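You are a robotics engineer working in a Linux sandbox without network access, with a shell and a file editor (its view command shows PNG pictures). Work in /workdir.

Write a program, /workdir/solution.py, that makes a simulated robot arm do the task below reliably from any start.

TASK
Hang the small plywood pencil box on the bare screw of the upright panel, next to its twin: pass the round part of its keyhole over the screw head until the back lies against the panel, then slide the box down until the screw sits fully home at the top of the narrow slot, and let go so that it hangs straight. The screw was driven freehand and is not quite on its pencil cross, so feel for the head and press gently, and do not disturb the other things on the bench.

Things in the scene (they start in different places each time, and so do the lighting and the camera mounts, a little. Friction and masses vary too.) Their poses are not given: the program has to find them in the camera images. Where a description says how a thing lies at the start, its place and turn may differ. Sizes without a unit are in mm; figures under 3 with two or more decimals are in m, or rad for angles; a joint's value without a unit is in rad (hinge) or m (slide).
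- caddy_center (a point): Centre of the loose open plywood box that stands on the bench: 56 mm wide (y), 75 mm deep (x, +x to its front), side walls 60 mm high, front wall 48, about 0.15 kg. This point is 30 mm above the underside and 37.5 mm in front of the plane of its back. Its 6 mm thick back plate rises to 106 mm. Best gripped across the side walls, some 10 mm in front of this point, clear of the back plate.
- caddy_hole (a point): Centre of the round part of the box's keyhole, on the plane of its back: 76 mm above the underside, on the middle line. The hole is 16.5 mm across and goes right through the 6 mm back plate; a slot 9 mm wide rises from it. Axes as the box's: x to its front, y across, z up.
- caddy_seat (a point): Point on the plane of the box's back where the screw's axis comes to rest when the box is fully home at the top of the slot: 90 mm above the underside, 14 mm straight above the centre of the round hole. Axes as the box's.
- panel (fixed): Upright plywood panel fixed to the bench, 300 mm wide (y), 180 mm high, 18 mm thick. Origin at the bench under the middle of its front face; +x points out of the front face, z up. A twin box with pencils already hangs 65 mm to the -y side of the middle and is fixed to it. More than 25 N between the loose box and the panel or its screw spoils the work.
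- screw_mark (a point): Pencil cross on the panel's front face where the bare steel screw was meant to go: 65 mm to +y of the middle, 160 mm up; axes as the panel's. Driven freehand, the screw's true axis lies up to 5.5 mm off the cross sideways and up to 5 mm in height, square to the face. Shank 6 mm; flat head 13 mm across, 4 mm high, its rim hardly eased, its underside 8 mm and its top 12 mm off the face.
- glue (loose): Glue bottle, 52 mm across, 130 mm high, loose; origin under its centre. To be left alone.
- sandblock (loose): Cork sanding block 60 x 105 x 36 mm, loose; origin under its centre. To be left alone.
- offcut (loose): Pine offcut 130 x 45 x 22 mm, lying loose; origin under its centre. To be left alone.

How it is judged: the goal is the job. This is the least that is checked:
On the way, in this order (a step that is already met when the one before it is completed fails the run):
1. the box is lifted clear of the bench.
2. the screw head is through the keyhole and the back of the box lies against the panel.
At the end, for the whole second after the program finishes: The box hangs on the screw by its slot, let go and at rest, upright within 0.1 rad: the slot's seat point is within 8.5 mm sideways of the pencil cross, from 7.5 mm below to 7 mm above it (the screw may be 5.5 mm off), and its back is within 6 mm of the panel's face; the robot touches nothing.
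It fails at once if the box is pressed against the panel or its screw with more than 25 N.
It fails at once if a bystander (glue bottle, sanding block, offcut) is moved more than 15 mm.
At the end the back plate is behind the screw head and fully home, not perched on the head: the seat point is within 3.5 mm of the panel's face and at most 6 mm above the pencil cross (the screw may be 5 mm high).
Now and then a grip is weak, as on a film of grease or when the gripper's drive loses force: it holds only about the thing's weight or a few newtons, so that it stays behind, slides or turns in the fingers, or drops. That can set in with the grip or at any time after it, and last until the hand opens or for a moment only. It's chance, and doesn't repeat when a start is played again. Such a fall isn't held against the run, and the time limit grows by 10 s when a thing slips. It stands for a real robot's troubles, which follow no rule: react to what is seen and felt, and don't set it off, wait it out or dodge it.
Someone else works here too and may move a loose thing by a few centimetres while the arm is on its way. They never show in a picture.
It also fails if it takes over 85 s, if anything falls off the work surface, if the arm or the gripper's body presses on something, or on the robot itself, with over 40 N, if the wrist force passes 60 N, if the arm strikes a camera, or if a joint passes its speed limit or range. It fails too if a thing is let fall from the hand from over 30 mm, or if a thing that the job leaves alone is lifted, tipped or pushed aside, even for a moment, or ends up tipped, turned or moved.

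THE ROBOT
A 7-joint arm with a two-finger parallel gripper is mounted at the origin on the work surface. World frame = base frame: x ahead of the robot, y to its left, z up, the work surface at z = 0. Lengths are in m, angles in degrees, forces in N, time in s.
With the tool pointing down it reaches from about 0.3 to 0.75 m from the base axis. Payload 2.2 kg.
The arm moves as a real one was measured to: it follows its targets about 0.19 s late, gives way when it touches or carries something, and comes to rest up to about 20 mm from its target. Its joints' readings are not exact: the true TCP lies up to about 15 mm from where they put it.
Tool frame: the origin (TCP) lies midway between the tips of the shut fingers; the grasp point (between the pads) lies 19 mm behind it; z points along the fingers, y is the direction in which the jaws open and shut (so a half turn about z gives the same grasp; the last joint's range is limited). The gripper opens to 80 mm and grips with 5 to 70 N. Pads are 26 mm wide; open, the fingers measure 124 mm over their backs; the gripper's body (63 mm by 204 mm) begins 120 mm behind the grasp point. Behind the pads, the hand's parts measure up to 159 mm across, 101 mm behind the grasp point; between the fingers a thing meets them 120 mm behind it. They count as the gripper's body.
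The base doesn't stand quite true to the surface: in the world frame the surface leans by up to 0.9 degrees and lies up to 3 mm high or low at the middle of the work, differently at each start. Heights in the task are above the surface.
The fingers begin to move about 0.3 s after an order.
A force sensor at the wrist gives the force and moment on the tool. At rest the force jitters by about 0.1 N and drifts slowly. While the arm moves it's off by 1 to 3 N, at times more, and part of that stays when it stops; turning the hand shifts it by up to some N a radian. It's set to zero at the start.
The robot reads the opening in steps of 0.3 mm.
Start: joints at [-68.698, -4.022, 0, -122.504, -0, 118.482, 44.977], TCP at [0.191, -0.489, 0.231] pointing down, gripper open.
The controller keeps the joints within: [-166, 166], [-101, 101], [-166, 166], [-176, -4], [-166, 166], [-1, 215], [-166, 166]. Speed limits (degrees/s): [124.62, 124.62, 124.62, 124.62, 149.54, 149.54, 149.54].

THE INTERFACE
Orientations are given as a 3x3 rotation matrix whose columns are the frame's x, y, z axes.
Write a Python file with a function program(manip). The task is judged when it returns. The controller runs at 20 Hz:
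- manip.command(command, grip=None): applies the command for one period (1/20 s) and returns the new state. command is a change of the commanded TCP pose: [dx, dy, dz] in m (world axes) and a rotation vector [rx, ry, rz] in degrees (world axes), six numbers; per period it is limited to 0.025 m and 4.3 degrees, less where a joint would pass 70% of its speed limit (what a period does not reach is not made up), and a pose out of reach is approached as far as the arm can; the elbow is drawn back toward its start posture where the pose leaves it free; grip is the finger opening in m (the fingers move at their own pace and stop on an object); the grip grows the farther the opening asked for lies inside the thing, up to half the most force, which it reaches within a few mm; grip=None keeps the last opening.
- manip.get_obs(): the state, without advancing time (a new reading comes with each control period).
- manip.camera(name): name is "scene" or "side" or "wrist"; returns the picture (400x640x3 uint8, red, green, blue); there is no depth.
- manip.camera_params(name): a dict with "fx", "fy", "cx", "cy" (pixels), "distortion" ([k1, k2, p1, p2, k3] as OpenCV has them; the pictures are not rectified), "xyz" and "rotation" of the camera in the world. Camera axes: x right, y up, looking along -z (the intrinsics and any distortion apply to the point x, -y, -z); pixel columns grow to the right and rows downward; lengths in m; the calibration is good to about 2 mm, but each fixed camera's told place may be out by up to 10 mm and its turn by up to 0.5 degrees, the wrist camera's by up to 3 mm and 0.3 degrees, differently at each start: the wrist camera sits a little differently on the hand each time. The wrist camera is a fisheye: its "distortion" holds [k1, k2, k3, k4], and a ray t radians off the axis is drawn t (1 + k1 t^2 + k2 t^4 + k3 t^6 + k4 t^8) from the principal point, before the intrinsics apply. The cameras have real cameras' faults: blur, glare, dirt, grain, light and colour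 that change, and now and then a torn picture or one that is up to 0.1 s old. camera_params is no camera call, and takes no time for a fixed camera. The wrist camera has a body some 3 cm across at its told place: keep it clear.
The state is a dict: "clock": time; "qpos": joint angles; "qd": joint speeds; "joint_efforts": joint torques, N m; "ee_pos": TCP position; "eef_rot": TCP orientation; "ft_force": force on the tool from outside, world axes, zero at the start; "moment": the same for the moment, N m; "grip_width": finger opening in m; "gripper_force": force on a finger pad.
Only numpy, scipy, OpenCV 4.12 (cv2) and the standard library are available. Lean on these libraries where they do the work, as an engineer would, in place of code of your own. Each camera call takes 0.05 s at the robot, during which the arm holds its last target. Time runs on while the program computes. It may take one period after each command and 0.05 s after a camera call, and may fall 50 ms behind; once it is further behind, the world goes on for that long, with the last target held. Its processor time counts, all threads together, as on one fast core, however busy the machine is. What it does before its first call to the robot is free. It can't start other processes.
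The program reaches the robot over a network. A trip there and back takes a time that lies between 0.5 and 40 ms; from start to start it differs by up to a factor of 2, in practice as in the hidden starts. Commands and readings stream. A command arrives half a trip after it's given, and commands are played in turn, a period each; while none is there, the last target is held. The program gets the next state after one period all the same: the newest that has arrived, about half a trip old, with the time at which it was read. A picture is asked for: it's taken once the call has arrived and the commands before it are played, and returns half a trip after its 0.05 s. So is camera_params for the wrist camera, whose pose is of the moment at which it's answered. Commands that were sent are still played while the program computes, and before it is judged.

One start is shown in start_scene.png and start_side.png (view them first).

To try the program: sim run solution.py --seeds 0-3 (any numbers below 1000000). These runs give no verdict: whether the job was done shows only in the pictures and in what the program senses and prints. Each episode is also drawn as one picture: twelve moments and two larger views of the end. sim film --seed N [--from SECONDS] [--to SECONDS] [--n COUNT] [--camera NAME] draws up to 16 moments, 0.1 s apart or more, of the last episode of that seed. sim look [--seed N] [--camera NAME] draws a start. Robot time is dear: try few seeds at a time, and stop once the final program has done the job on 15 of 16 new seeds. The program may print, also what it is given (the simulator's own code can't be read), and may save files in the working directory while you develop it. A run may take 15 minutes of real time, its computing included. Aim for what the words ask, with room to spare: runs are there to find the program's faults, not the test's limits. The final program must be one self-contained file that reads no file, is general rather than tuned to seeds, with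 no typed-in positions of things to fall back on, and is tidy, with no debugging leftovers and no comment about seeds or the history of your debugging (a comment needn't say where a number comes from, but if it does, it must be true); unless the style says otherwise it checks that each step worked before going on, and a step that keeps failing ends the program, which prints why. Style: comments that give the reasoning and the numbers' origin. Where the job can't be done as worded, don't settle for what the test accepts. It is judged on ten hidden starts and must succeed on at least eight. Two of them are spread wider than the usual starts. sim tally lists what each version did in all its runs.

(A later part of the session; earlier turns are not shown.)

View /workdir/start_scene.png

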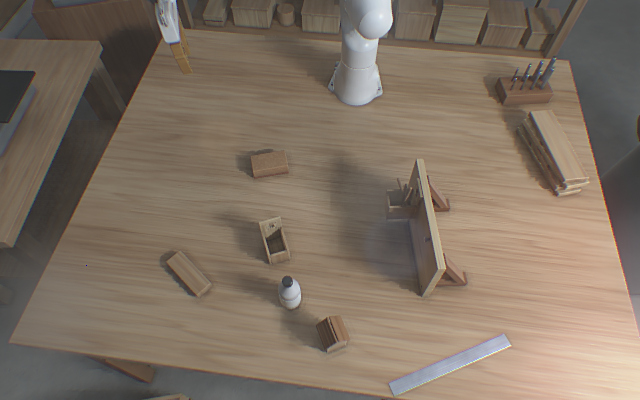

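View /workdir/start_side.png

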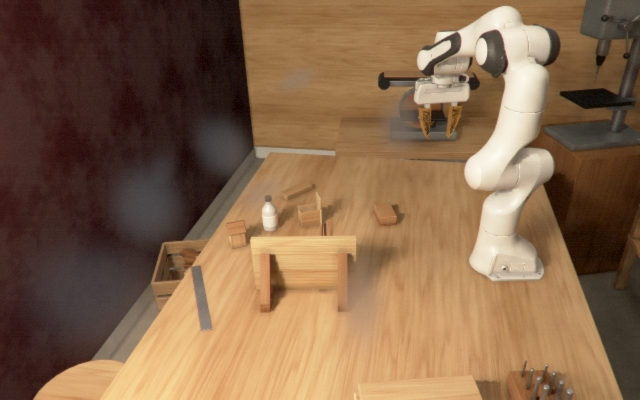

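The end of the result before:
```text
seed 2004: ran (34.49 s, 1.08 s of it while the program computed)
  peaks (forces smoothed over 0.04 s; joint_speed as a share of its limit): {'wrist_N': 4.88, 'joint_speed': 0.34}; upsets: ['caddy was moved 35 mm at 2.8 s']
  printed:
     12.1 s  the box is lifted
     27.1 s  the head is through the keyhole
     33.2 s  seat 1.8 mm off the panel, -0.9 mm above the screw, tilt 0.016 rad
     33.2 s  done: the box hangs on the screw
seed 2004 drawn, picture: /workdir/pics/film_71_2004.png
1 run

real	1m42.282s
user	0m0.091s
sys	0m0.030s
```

```bash
cd /workdir && md5sum solution.py && sim run solution.py --seeds 3000-3007 2>&1 | tail -120
```

```bash
cd /workdir && grep -n "DBG\|seed" solution.py; wc -l solution.py; sed -n 1,520p solution.py
```

```text
d62b84ca8623e89222a86e6337721651  solution.py
seed 3000: ran (33.53 s, 1.2 s of it while the program computed)
  peaks (forces smoothed over 0.04 s; joint_speed as a share of its limit): {'wrist_N': 5.18, 'joint_speed': 0.48}; upsets: ['caddy was moved 17 mm at 2.3 s']
  printed:
     10.7 s  the box is lifted
     26.3 s  the head is through the keyhole
     32.2 s  seat -0.8 mm off the panel, -1.0 mm above the screw, tilt 0.025 rad
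     32.2 s  done: the box hangs on the screw
seed 3001: ran (43.94 s, 1.54 s of it while the program computed)
  peaks (forces smoothed over 0.04 s; joint_speed as a share of its limit): {'wrist_N': 4.63, 'joint_speed': 0.39}
  printed:
      9.3 s  the grip has lost its force
     20.7 s  the box is lifted
     36.6 s  the head is through the keyhole
     42.6 s  seat 2.2 mm off the panel, -1.4 mm above the screw, tilt 0.021 rad
     42.6 s  done: the box hangs on the screw
seed 3002: ran (43.64 s, 1.17 s of it while the program computed)
  peaks (forces smoothed over 0.04 s; joint_speed as a share of its limit): {'wrist_N': 4.95, 'joint_speed': 0.43}
  printed:
      9.2 s  the grip has lost its force
     20.6 s  the box is lifted
     36.5 s  the head is through the keyhole
     42.3 s  seat 1.9 mm off the panel, -2.6 mm above the screw, tilt 0.018 rad
     42.3 s  done: the box hangs on the screw
seed 3003: ran (35.14 s, 1.24 s of it while the program computed)
  peaks (forces smoothed over 0.04 s; joint_speed as a share of its limit): {'wrist_N': 4.71, 'joint_speed': 0.45}
  printed:
     11.3 s  the box is lifted
     28.0 s  the head is through the keyhole
     33.8 s  seat 1.3 mm off the panel, -2.3 mm above the screw, tilt 0.006 rad
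     33.8 s  done: the box hangs on the screw
seed 3004: ran (34.04 s, 0.91 s of it while the program computed)
  peaks (forces smoothed over 0.04 s; joint_speed as a share of its limit): {'wrist_N': 4.98, 'joint_speed': 0.37}
  printed:
     10.2 s  the box is lifted
     26.6 s  the head is through the keyhole
     32.7 s  seat 0.0 mm off the panel, -2.0 mm above the screw, tilt 0.014 rad
     32.7 s  done: the box hangs on the screw
seed 3005: ran (33.12 s, 0.84 s of it while the program computed)
  peaks (forces smoothed over 0.04 s; joint_speed as a share of its limit): {'wrist_N': 4.49, 'joint_speed': 0.31}; upsets: ['caddy was moved 35 mm at 2.7 s']
  printed:
     10.7 s  the box is lifted
     25.7 s  the head is through the keyhole
     31.8 s  seat 1.0 mm off the panel, +0.3 mm above the screw, tilt 0.005 rad
     31.8 s  done: the box hangs on the screw
seed 3006: ran (32.36 s, 1.01 s of it while the program computed)
  peaks (forces smoothed over 0.04 s; joint_speed as a share of its limit): {'wrist_N': 4.65, 'joint_speed': 0.3}; upsets: ['caddy was moved 27 mm at 3.2 s']
  printed:
     11.7 s  the box is lifted
     25.1 s  the head is through the keyhole
     31.1 s  seat 0.3 mm off the panel, -0.8 mm above the screw, tilt 0.012 rad
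     31.1 s  done: the box hangs on the screw
seed 3007: ran (36.23 s, 1.06 s of it while the program computed)
  peaks (forces smoothed over 0.04 s; joint_speed as a share of its limit): {'wrist_N': 3.87, 'joint_speed': 0.39}; upsets: ['caddy was moved 22 mm at 3.5 s']
  printed:
     12.3 s  the box is lifted
     28.8 s  the head is through the keyhole
     34.9 s  seat 1.7 mm off the panel, -1.9 mm above the screw, tilt 0.013 rad
     34.9 s  done: the box hangs on the screw
seed 3000 drawn, picture: /workdir/pics/film_79_3000.png
seed 3001 drawn, picture: /workdir/pics/film_79_3001.png
seed 3002 drawn, picture: /workdir/pics/film_79_3002.png
seed 3003 drawn, picture: /workdir/pics/film_79_3003.png
seed 3004 drawn, picture: /workdir/pics/film_79_3004.png
seed 3005 drawn, picture: /workdir/pics/film_79_3005.png
seed 3006 drawn, picture: /workdir/pics/film_79_3006.png
seed 3007 drawn, picture: /workdir/pics/film_79_3007.png
8 run
```

```text
1026 solution.py
"""Hang the pencil box on the screw by its keyhole.

Everything is wood on wood, so things are found by their shape: edge models built from the task's
sizes are matched to the pictures. The scene camera gives rough places and the wrist camera exact
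ones. At the panel it sees the held box and the screw in one picture, which brings the hole within
about a millimetre of the head whatever the arm's own errors; the rest is done by feel with a few
newtons. Each step is checked. After a setback the hand lets go where the box is borne, looks for
it again and starts over.
"""
import collections
import contextlib
import functools
import itertools

import cv2
import numpy as np
from numpy.linalg import inv
from scipy.spatial.transform import Rotation

cv2.setNumThreads(1)  # all threads' time counts, so more of them gain nothing
MM = 1e-3


# ---------------------------------------------------------------- poses

def pose(xyz=(0, 0, 0), rot=None):
    T = np.eye(4)
    T[:3, 3] = xyz
    if rot is not None:
        T[:3, :3] = rot
    return T


def turn(rotvec):
    return Rotation.from_rotvec(rotvec).as_matrix()


def upright(xyz, yaw):
    return pose(xyz, turn([0, 0, yaw]))


def yaw_of(T):
    return np.arctan2(T[1, 0], T[0, 0])


def apply(T, points):
    return np.asarray(points) @ T[:3, :3].T + T[:3, 3]


def difference(A, B):
    """Shift and rotation vector, in world axes, that take pose B to pose A."""
    return np.r_[A[:3, 3] - B[:3, 3], Rotation.from_matrix(A[:3, :3] @ B[:3, :3].T).as_rotvec()]


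def moved(T, delta):
    return pose(T[:3, 3] + delta[:3], turn(delta[3:]) @ T[:3, :3])


def distance(A, B):
    """How far two poses are apart, a turn counted by the way it makes at 100 mm."""
    return np.linalg.norm(difference(A, B) * np.repeat([1, .1], 3))


def spread(shifts, turns):
    """How far a pose may be out along (mm) and about (degrees) its own axes, in m and rad."""
    return np.r_[np.array(shifts) * MM, np.radians(turns)]


def corners(lo, hi):
    return np.array(list(itertools.product(*zip(lo, hi)))) * MM


# ---------------------------------------------------------------- shapes

class Shape:
    """A thing made of cuboids. Its edges are cut into short pieces of five points each."""

    def __init__(self, cuboids, piece):
        self.cuboids = np.array(cuboids, float)
        pieces = {}
        for lo, hi in self.cuboids:
            for axis in range(3):
                across = [k for k in range(3) if k != axis]
                count = max(1, round((hi[axis] - lo[axis]) / piece))
                along = lo[axis] + (hi[axis] - lo[axis]) * (np.arange(5 * count) + .5) / (5 * count)
                for corner in itertools.product(*[(lo[k], hi[k]) for k in across]):
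                    points = np.empty((5 * count, 3))
                    points[:, axis], points[:, across] = along, corner
                    for p in points.reshape(count, 5, 3):
                        pieces[(axis, *np.round(p[2] / (2 * MM)))] = p
        self.pieces = np.array(list(pieces.values()))

    def hides(self, T, points, eye):
        """Which world points this shape, at pose T, hides from the eye (slab test)."""
        back = inv(T)
        start = apply(back, points)[..., None, :]
        ray = apply(back, eye) - start + 1e-12
        a = (self.cuboids[:, 0] + .2 * MM - start) / ray
        b = (self.cuboids[:, 1] - .2 * MM - start) / ray
        enter, leave = np.minimum(a, b).max(-1), np.maximum(a, b).min(-1)
        return ((enter < leave) & (leave > 0)).any(-1)


# The box about its centre, to the task's sizes: back plate, side walls, front wall, floor.
WALL = 6  # given for the back plate; the other boards match it in the pictures
BOX_PARTS = np.array([[(-37.5, -28, -30), (-31.5, 28, 76)],
                      [(-31.5, -28, -30), (37.5, WALL - 28, 30)],
                      [(-31.5, 28 - WALL, -30), (37.5, 28, 30)],
                      [(37.5 - WALL, WALL - 28, -30), (37.5, 28 - WALL, 18)],
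                      [(-31.5, WALL - 28, -30), (37.5 - WALL, 28 - WALL, WALL - 30)]]) * MM
BOX = Shape(BOX_PARTS, 15 * MM)
HOLE = np.array([-37.5, 0, 46]) * MM
SEAT = np.array([-37.5, 0, 60]) * MM
# The panel with the twin, which in the pictures hangs 1 mm off the face with its seat at the cross's height.
BOARD = np.array([[(-18, -150, 0), (0, 150, 180)]]) * MM
PANEL = Shape(np.r_[BOARD, BOX_PARTS + np.array([38.5, -65, 100]) * MM], 22 * MM)
TWIN_OUTLINE = corners((0, -100, 65), (85, -30, 200))
MARK = np.array([0, 65, 160]) * MM


# ---------------------------------------------------------------- pictures

EDGE = .04  # relative change per pixel at which an edge counts half


class View:
    """A picture with its camera, reduced to colour gradients relative to the local brightness."""

    def __init__(self, image, params, eye_pose):
        self.eye = eye_pose[:3, 3]
        self.to_camera = np.diag([1., -1, -1, 1]) @ inv(eye_pose)
        self.matrix = np.array([[params['fx'], 0, params['cx']], [0, params['fy'], params['cy']], [0, 0, 1]])
        self.distortion = np.array(params['distortion'], float)
        self.free = np.zeros(image.shape[:2], np.uint8)
        self.free[3:-3, 3:-3] = 1
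        # Brightness and two colour differences; woods differ more in hue than shadows do.
        mix = np.array([[1 / 3, 1 / 3, 1 / 3], [1.5, -1.5, 0], [.5, .5, -1]], np.float32)
        colour = cv2.GaussianBlur(cv2.transform(image.astype(np.float32), mix), (0, 0), .6)
        local = cv2.blur(colour[..., 0], (15, 15))
        floor = .2 * local[50:280, 160:480].mean() + 1  # keeps deep shadows from blowing up their noise
        scale = 1 / (8 * (local + floor))[..., None]
        self.gx = cv2.Sobel(colour, -1, 1, 0) * scale
        self.gy = cv2.Sobel(colour, -1, 0, 1) * scale

    @functools.cached_property
    def edge_maps(self):
        """Edge strength above its surroundings, one map for each of eight edge directions."""
        xx, xy, yy = (cv2.GaussianBlur(np.einsum('ijk,ijk->ij', a, b), (0, 0), .8)
                      for a, b in ((self.gx, self.gx), (self.gx, self.gy), (self.gy, self.gy)))
        maps = []
        for angle in np.arange(8) * np.pi / 8:
            c, s = np.float32([np.cos(2 * angle), np.sin(2 * angle)])
            m = np.maximum(c * (yy - xx) - 2 * s * xy, 0) / (xx + yy + EDGE ** 2)
            maps.append((m - .6 * cv2.blur(m, (15, 15))) * self.free)
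        return maps

    def cover(self, points, covered=True):
        """Leave the outline of these world points out of all matching, or take it in again."""
        cv2.fillConvexPoly(self.free, cv2.convexHull(self.project(points).astype(np.int32)), int(not covered))
        self.__dict__.pop('edge_maps', None)

    def project(self, points):
        """World points to pixels; the lens with four distortion terms is the fisheye."""
        p = apply(self.to_camera, points)
        flat = p.reshape(-1, 1, 3).copy()
        flat[..., 2] = np.maximum(flat[..., 2], 1e-4)
        project = cv2.fisheye.projectPoints if len(self.distortion) == 4 else cv2.projectPoints
        pixels = project(flat, np.zeros(3), np.zeros(3), self.matrix, self.distortion)[0]
        return np.clip(pixels, -1e4, 1e4).reshape(*p.shape[:-1], 2)

    @staticmethod
    def sample(image, pixels):
        flat = pixels.reshape(len(pixels), -1, 2).astype(np.float32)
        return cv2.remap(image, flat, None, cv2.INTER_LINEAR).reshape(*pixels.shape[:-1], *image.shape[2:])

    def visible(self, pieces, blockers):
        """The edge pieces (world points) that lie in the open picture and that no blocker hides."""
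        ends = pieces[:, ::2]
        seen = np.ones(len(pieces), bool)
        for shape, T in blockers:
            seen &= ~shape.hides(T, ends, self.eye).any(1)
        return seen & (self.sample(self.free, self.project(ends)) > 0).all(1)

    def profiles(self, pieces, offsets):
        """Edge strength beside each piece, at the given pixel offsets along its normal.
        The gradient is averaged along the piece before its size is taken, which cancels grain."""
        pixels = self.project(pieces)
        chord = pixels[:, -1] - pixels[:, 0]
        length = np.linalg.norm(chord, axis=1) + 1e-9
        normal = chord[:, ::-1] * [1, -1] / length[:, None]
        at = pixels[:, :, None] + offsets[:, None] * normal[:, None, None]
        gradient = (self.sample(self.gx, at).mean(1) * normal[:, :1, None]
                    + self.sample(self.gy, at).mean(1) * normal[:, 1:, None])
        return np.linalg.norm(gradient, axis=2), normal, length


def saturate(strength):
    """0 to 1, so that many faint edges count for more than one bright one."""
    return strength ** 2 / (strength ** 2 + EDGE ** 2)


def edge_score(view, shape, T, others=()):
    """How much stronger the picture's edges are on the shape's outline than just beside it."""
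    pieces = apply(T, shape.pieces)
    pieces = pieces[view.visible(pieces, [(shape, T), *others])]
    if len(pieces) < 8:
        return 0.
    strength, _, length = view.profiles(pieces, np.arange(-6., 7))
    s = saturate(strength)
    weight = np.minimum(length, 10)
    # A mostly hidden shape can match a stray edge or two; under 200 pixels of outline count for less.
    return weight @ (s[:, 6] - .5 * s.mean(1)) / max(weight.sum(), 200)


def score_of(match):
    return match[1]


def fit(view, shape, guess, leeway, others=()):
    """Pose that lays the shape's edges on the picture's, and its edge score. leeway: how far the
    guess may be out (see spread). others: (shape, pose) pairs that may hide part of it."""
    T, random = guess, np.random.default_rng(0)
    units = np.kron(np.eye(2), guess[:3, :3]) * leeway
    for reach in (16, 5, 2.5, 1.5):  # pixels
        pieces = apply(T, shape.pieces)
        pieces = pieces[view.visible(pieces, [(shape, T), *others])]
        if len(pieces) < 8:
            return T, 0.
        offsets = np.arange(-reach, reach + .01, .5 if reach > 3 else .25)
        strength, normal, length = view.profiles(pieces, offsets)
        weight = np.minimum(length, 10) / 10
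        # Pixels that each piece moves along its normal for each pose coordinate, in units of leeway.
        middle = pieces[:, 2]
        shifts = np.concatenate([np.broadcast_to(np.eye(3)[:, None], (3, *middle.shape)),
                                 np.cross(np.eye(3)[:, None], middle - T[:3, 3])])
        motion = view.project(middle + 1e-5 * shifts) - view.project(middle)
        J = (motion * normal).sum(2).T * 1e5 @ units
        away = np.linalg.solve(units, difference(T, guess))
        if reach > 3:
            # Far from the answer the nearest edge is often the wrong one: sample whole poses.
            s = saturate(strength)
            s = np.pad(s - s.mean(1, keepdims=True), ((0, 0), (1, 1))) * weight[:, None]
            cover = inv(np.eye(6) + J.T @ J / (len(J) * (.4 * reach) ** 2))
            tries = random.multivariate_normal(np.zeros(6), cover, 1500)
            tries[0] = 0
            for shrink in (.3, .2, .12, .07, .04):
                index = np.clip(np.rint((tries @ J.T + reach) * 2) + 1, 0, s.shape[1] - 1).astype(int)
                gain = s[np.arange(len(s)), index].sum(1) - .4 * ((tries + away) ** 2).sum(1)
                best = tries[np.argsort(-gain)[:25]]
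                tries = np.r_[best, best.repeat(20, 0) + shrink * random.multivariate_normal(np.zeros(6), cover, 500)]
            step = best[0]
        else:
            # Near it, robust least squares on each piece's nearest edge, held lightly to the guess.
            peak = np.argmax(strength * np.exp(-.5 * (offsets / reach) ** 2), 1)
            for _ in range(3):
                rows = np.arange(len(peak))
                near = np.clip(peak[:, None] + [-1, 0, 1], 0, len(offsets) - 1)
                peak = near[rows, strength[rows[:, None], near].argmax(1)]
            found = offsets[peak]
            weight = weight * saturate(strength[rows, peak]) * (np.abs(found) < reach)
            step = np.zeros(6)
            for _ in range(5):
                w = weight / (1 + ((found - J @ step) / (.35 * reach)) ** 2) / .8 ** 2
                step = np.linalg.solve(J.T * w @ J + np.eye(6), J.T * w @ found - away)
        T = moved(T, units @ step)
    return T, edge_score(view, shape, T, others)


def sweep(view, shape, centre, half, cell, turns, keep):
    """Likeliest places and turns of a shape on the bench, within half (x, y) of the pose centre.
    The picture is rectified to each height at which the shape has edges; there, moving the
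    shape only shifts its edges, so the score of all places is a sum of shifted edge maps."""
    middles = apply(centre, shape.pieces[:, 2]) - [*centre[:2, 3], 0]
    margin = int(np.hypot(*middles[:, :2].T).max() / cell) + 2
    nx, ny = (np.asarray(half) / cell).astype(int)
    xs = centre[0, 3] + cell * np.arange(-nx - margin, nx + margin + 1)
    ys = centre[1, 3] + cell * np.arange(-ny - margin, ny + margin + 1)
    lookups, rectified = {}, {}

    def edge_map(level, direction):
        if level not in lookups:
            coarse = np.linspace(xs[0], xs[-1], 40), np.linspace(ys[0], ys[-1], 40)
            grid = np.stack(np.meshgrid(*coarse, level * MM, indexing='ij'), -1)
            at = np.stack(np.meshgrid(np.linspace(0, 39, len(ys)), np.linspace(0, 39, len(xs))), -1)
            lookups[level] = view.sample(view.project(grid[:, :, 0]).astype(np.float32), at)
        if (level, direction) not in rectified:
            rectified[level, direction] = view.sample(view.edge_maps[direction], lookups[level])
        return rectified[level, direction]

    found = []
    for yaw in turns:
        T = moved(centre, [0, 0, 0, 0, 0, yaw])
        pieces = apply(T, shape.pieces)
        pieces = pieces[~shape.hides(T, pieces[:, 2], view.eye)]
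        chords = view.project(pieces[:, -1]) - view.project(pieces[:, 0])
        directions = np.rint(np.arctan2(chords[:, 1], chords[:, 0]) * 8 / np.pi).astype(int) % 8
        cells = np.rint((pieces[:, 2, :2] - centre[:2, 3]) / cell).astype(int) + margin
        weights = np.minimum(np.linalg.norm(chords, axis=1), 10)
        total = np.zeros((2 * nx + 1, 2 * ny + 1), np.float32)
        for (i, j), z, direction, w in zip(cells, pieces[:, 2, 2], directions, weights / weights.sum()):
            cv2.scaleAdd(edge_map(3 * round(z / (3 * MM)), direction)[i:i + 2 * nx + 1, j:j + 2 * ny + 1], w, total, total)
        for _ in range(3):
            _, score, _, (j, i) = cv2.minMaxLoc(total)
            found.append((score, moved(T, [(i - nx) * cell, (j - ny) * cell, 0, 0, 0, 0])))
            cv2.circle(total, (j, i), 8, -1, -1)
    picked = []
    for _, T in sorted(found, key=lambda f: -f[0]):
        gaps = [difference(T, other) for other in picked]
        if not any(np.linalg.norm(g[:3]) < 8 * MM and abs(g[5]) < .25 for g in gaps):
            picked.append(T)
            if len(picked) == keep:
                break
    return picked


def locate(view, shape, centre, half, cell, every, keep, leeway, others=(), swing=180):
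    """Sweep, turning the shape in steps of every degrees up to swing either way, then fit the
    keep best candidates. Returns (pose, score) pairs, the best first."""
    turns = np.radians(np.arange(-swing, min(swing + every / 2, 180), every))
    fits = [fit(view, shape, T, leeway, others) for T in sweep(view, shape, centre, half, cell, turns, keep)]
    return sorted(fits, key=score_of, reverse=True)


# Offsets of the screw from the pencil cross that are tried: a little in depth, for the error of
# the panel's fit, and across and up somewhat more than the task allows.
SCREW_GRID = np.stack(np.meshgrid(np.arange(-1.5, 1.6, .5), np.arange(-7, 7.1, .35), np.arange(-7, 7.1, .35),
                                  indexing='ij'), -1) * MM


def screw_evidence(view, panel, others):
    """Edge score of the screw's outline for each offset in SCREW_GRID from the pencil cross."""
    eye = apply(inv(panel), view.eye) - MARK
    facing = np.arctan2(eye[2], eye[1])
    t = np.linspace(-.4, .4, 5)

    def ring(x, radius, angle):
        return np.stack(np.broadcast_arrays(x, radius * np.cos(angle), radius * np.sin(angle)), -1) * MM

    # The rim of the head's top is seen all round only from in front; of its underside, the near half.
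    arcs = (np.arange(12)[:, None] - 2.5 + t) * np.pi / 6 + facing
    pieces = [*ring(12, 6.5, arcs if eye[0] > 30 * MM else arcs[:6]), *ring(8, 6.5, arcs[:6])]
    for side in (facing - np.pi / 2, facing + np.pi / 2):
        pieces += [ring(10 + 4 * t, 6.5, side), ring(2 + 3 * t, 3, side), ring(5 + 3 * t, 3, side)]
    pieces = apply(panel, np.array(pieces) + MARK)
    pieces = pieces[view.visible(pieces, [(PANEL, panel), *others])]
    if len(pieces) < 8:
        return np.zeros(SCREW_GRID.shape[:3])
    pixels = view.project(pieces)
    chord = pixels[:, -1] - pixels[:, 0]
    length = np.linalg.norm(chord, axis=1) + 1e-9
    normal = chord[:, ::-1] * [1, -1] / length[:, None]
    # An offset of a few mm only shifts the outline in the picture, so score whole shifts once.
    head = MARK + [10 * MM, 0, 0]
    per_metre = (view.project(apply(panel, head + np.eye(3) * MM)) - view.project(apply(panel, head))) / MM
    shifts = SCREW_GRID @ per_metre
    reach = int(np.abs(shifts).max()) + 2
    size = (2 * reach + 1,) * 2
    total = np.zeros(size, np.float32)
    for points, (nx, ny), weight in zip(pixels, normal, length / length.sum()):
        gradient = sum(nx * cv2.getRectSubPix(view.gx, size, tuple(p)) + ny * cv2.getRectSubPix(view.gy, size, tuple(p))
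                       for p in points[::2]) / 3
        total += weight * np.sqrt(np.linalg.norm(gradient, axis=2) / EDGE + .25)
    flat = (shifts + reach).reshape(len(shifts), -1, 2).astype(np.float32)
    return cv2.remap(total - np.median(total), flat, None, cv2.INTER_CUBIC).reshape(shifts.shape[:3])


# ---------------------------------------------------------------- the arm

class Setback(Exception):
    """A step did not work; the job can be taken up again."""


class Impasse(Exception):
    """The job cannot go on."""


PERIOD = .05
DOWN = np.diag([1., -1, -1])
# The arm is a Franka Panda: its published modified Denavit-Hartenberg table (a, d, alpha).
LINKS = [(0, .333, 0), (0, 0, -90), (0, .316, 90), (.0825, 0, 90), (-.0825, .384, -90), (0, 0, 90), (.088, 0, 90)]
FLANGE_TO_TCP = .2053
# Springs at the flange and in the joints, and the joints' dry friction (N m): round figures that
# match the joint torques logged in trial moves.
FLANGE_SPRING = np.diag([400., 400, 400, 15, 15, 15])
JOINT_SPRING = np.diag([40., 30, 50, 25, 35, 25, 10])
FRICTION = np.array([.5, 1.2, .5, .9, .45, .5, .36])
MAX_TWIST = np.radians(160)  # joint 7 ends at 166; the elbow's swing takes up some of the rest
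# The gripper's body in the wrist picture (pixels) and a finger's hull from its pad (tool frame),
# both traced from pictures.
HAND_OUTLINE = np.array([(0, 400), (40, 340), (105, 275), (150, 288), (220, 318), (320, 329),
                         (420, 322), (490, 296), (528, 275), (590, 340), (640, 400)])
FINGER = np.array([(x, y, z) for x in (-15, 15) for y, z in ((-1, 3), (4, 3), (-1, -125), (38, -100), (38, -125))]) * MM


def jacobians(qpos):
    """At the TCP and at the flange."""
    T, axes, origins = np.eye(4), [], []
    for (a, d, alpha), q in zip(LINKS, np.radians(qpos)):
        c, s, ca, sa = np.cos(q), np.sin(q), np.cos(np.radians(alpha)), np.sin(np.radians(alpha))
        T = T @ [[c, -s, 0, a], [s * ca, c * ca, -sa, -sa * d], [s * sa, c * sa, ca, ca * d], [0, 0, 0, 1]]
        axes.append(T[:3, 2])
        origins.append(T[:3, 3])
    return [np.c_[np.cross(axes, apply(T, [0, 0, .107 + out]) - origins), axes].T for out in (FLANGE_TO_TCP, 0)]


def wrap(angle):
    return (angle + np.pi) % (2 * np.pi) - np.pi


def twist_of(T):
    """Joint 7's angle for a hand pose that points about downwards, from the jaws' heading."""
    return wrap(np.arctan2(T[1, 3], T[0, 3]) + np.pi / 4 - np.arctan2(T[0, 1], -T[1, 1]))


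def reachable(T):
    """The pose pulled in to where the arm is not yet stretched and joint 7 is off its stops."""
    wrist = T[:3, 3] - (.107 + FLANGE_TO_TCP) * T[:3, 2]
    radius = np.hypot(*wrist[:2])
    excess = max(0, radius - .088 - np.sqrt(.70 ** 2 - (wrist[2] - .333) ** 2))
    T = moved(T, [*(-excess * wrist[:2] / radius), 0, 0, 0, 0])
    twist = twist_of(T)
    return moved(T, [0, 0, 0, 0, 0, twist - np.clip(twist, -MAX_TWIST, MAX_TWIST)])


def at_height(T, z):
    return pose([T[0, 3], T[1, 3], z], T[:3, :3])


class Arm:
    """Makes the soft, sticky arm hold a goal pose to a fraction of a millimetre."""

    def __init__(self, manip):
        self.manip, self.state = manip, manip.get_obs()
        self.goal = self.due = self.sent = self.hand
        self.trim, self.zero = np.zeros(6), np.zeros(3)
        self.forces = collections.deque([np.zeros(3)], 6)
        self.lens = manip.camera_params('wrist')
        self.mount = inv(self.hand) @ pose(self.lens['xyz'], self.lens['rotation'])

    @property
    def hand(self):
        return pose(self.state['ee_pos'], self.state['eef_rot'])

    @property
    def force(self):
        return np.mean(list(self.forces)[-2:], 0) - self.zero

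    def tare(self):
        self.zero = np.mean(self.forces, 0)

    def relax(self):
        """Stop pressing: the goal is where the hand is."""
        self.goal = self.due = self.hand

    def step(self, goal=None, grip=None, yielding=(), learn=True):
        """One period. Along the yielding axes the arm is left as a plain spring. With learn, the
        error that remains is summed into a trim, which takes up sag and payload."""
        self.goal = self.goal if goal is None else goal
        self.due = moved(self.due, .22 * difference(self.goal, self.due))  # the arm follows 0.19 s late
        error = difference(self.due, self.hand)
        for axis in yielding:
            error[:3] -= axis * (axis @ error[:3])
        if learn:
            self.trim += 2 * PERIOD * np.clip(error, -np.repeat([5 * MM, .02], 3), np.repeat([5 * MM, .02], 3))
        # Friction leaves a dead band of some 4 mm either way. Lead the target by just under
        # the torque that each joint needs to move the way it should.
        J, flange = jacobians(self.state['qpos'])
        back = np.linalg.pinv(J, rcond=.02)
        wanted = back @ (error + difference(self.goal, self.due))
        torque = .82 * FRICTION * np.clip(wanted / np.radians(.09), -1, 1)
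        spring = back.T @ (flange.T @ FLANGE_SPRING @ flange + JOINT_SPRING) @ back
        lead = np.linalg.lstsq(spring, back.T @ torque, rcond=1e-6)[0]
        change = difference(moved(self.goal, self.trim + lead), self.sent)
        # Stay under the controller's limits, since what it cuts off is lost without notice.
        change /= max(1, np.linalg.norm(change[:3]) / .024, np.linalg.norm(change[3:]) / np.radians(4.2),
                      np.abs(back @ change).max() / np.radians(4.2))
        self.sent = moved(self.sent, change)
        self.state = self.manip.command([*change[:3], *np.degrees(change[3:])], grip)
        self.forces.append(np.array(self.state['ft_force']))

    def move(self, end, speed=.25, grip=None, limit=10, watch=None):
        """Straight, eased move at about this mean speed. Joint 7 turns the way that stays in range."""
        start, before = self.goal, self.forces[-1]
        twist = twist_of(end) - twist_of(start)
        swing = wrap(np.arctan2(end[1, 3], end[0, 3]) - np.arctan2(start[1, 3], start[0, 3]))
        shift = end[:3, 3] - start[:3, 3]
        tilt = difference(moved(end, [0, 0, 0, 0, 0, twist - swing]), start)[3:]
        # Easing peaks at 1.5 times the mean rate, so turns at 0.95 rad/s keep within 4.3 degrees a period.
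        duration = .3 + max(np.linalg.norm(shift) / speed, max(abs(twist), abs(swing - twist)) / .95,
                            np.linalg.norm(tilt) / .6)
        for t in np.linspace(0, 1, int(duration / PERIOD) + 1)[1:]:
            s = t * t * (3 - 2 * t)
            goal = moved(moved(start, [*(s * shift), *(s * tilt)]), [0, 0, 0, 0, 0, s * (swing - twist)])
            self.step(goal, grip, learn=False)
            if np.linalg.norm(self.forces[-1] - before) > limit:
                self.relax()
                raise Setback('the hand ran into something')
            if watch:
                watch()

    def settle(self, within, timeout=2., watch=None):
        """Until the hand stands still this near its goal."""
        recent = collections.deque(maxlen=4)
        for _ in range(int(timeout / PERIOD)):
            self.step()
            recent.append(self.hand)
            if watch:
                watch()
            off, drift = distance(self.goal, self.hand), distance(recent[0], self.hand)
            if len(recent) == 4 and off < within and drift < max(.2 * MM, within / 4):
                return

    def fingers(self, opening, yielding=()):
        """Order an opening and wait until the fingers have stopped (they start 0.3 s late)."""
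        widths = []
        for k in range(40):
            self.step(grip=opening, yielding=yielding, learn=False)
            widths.append(self.state['grip_width'])
            if k >= 11 and np.ptp(widths[-4:]) < .4 * MM:
                break
```

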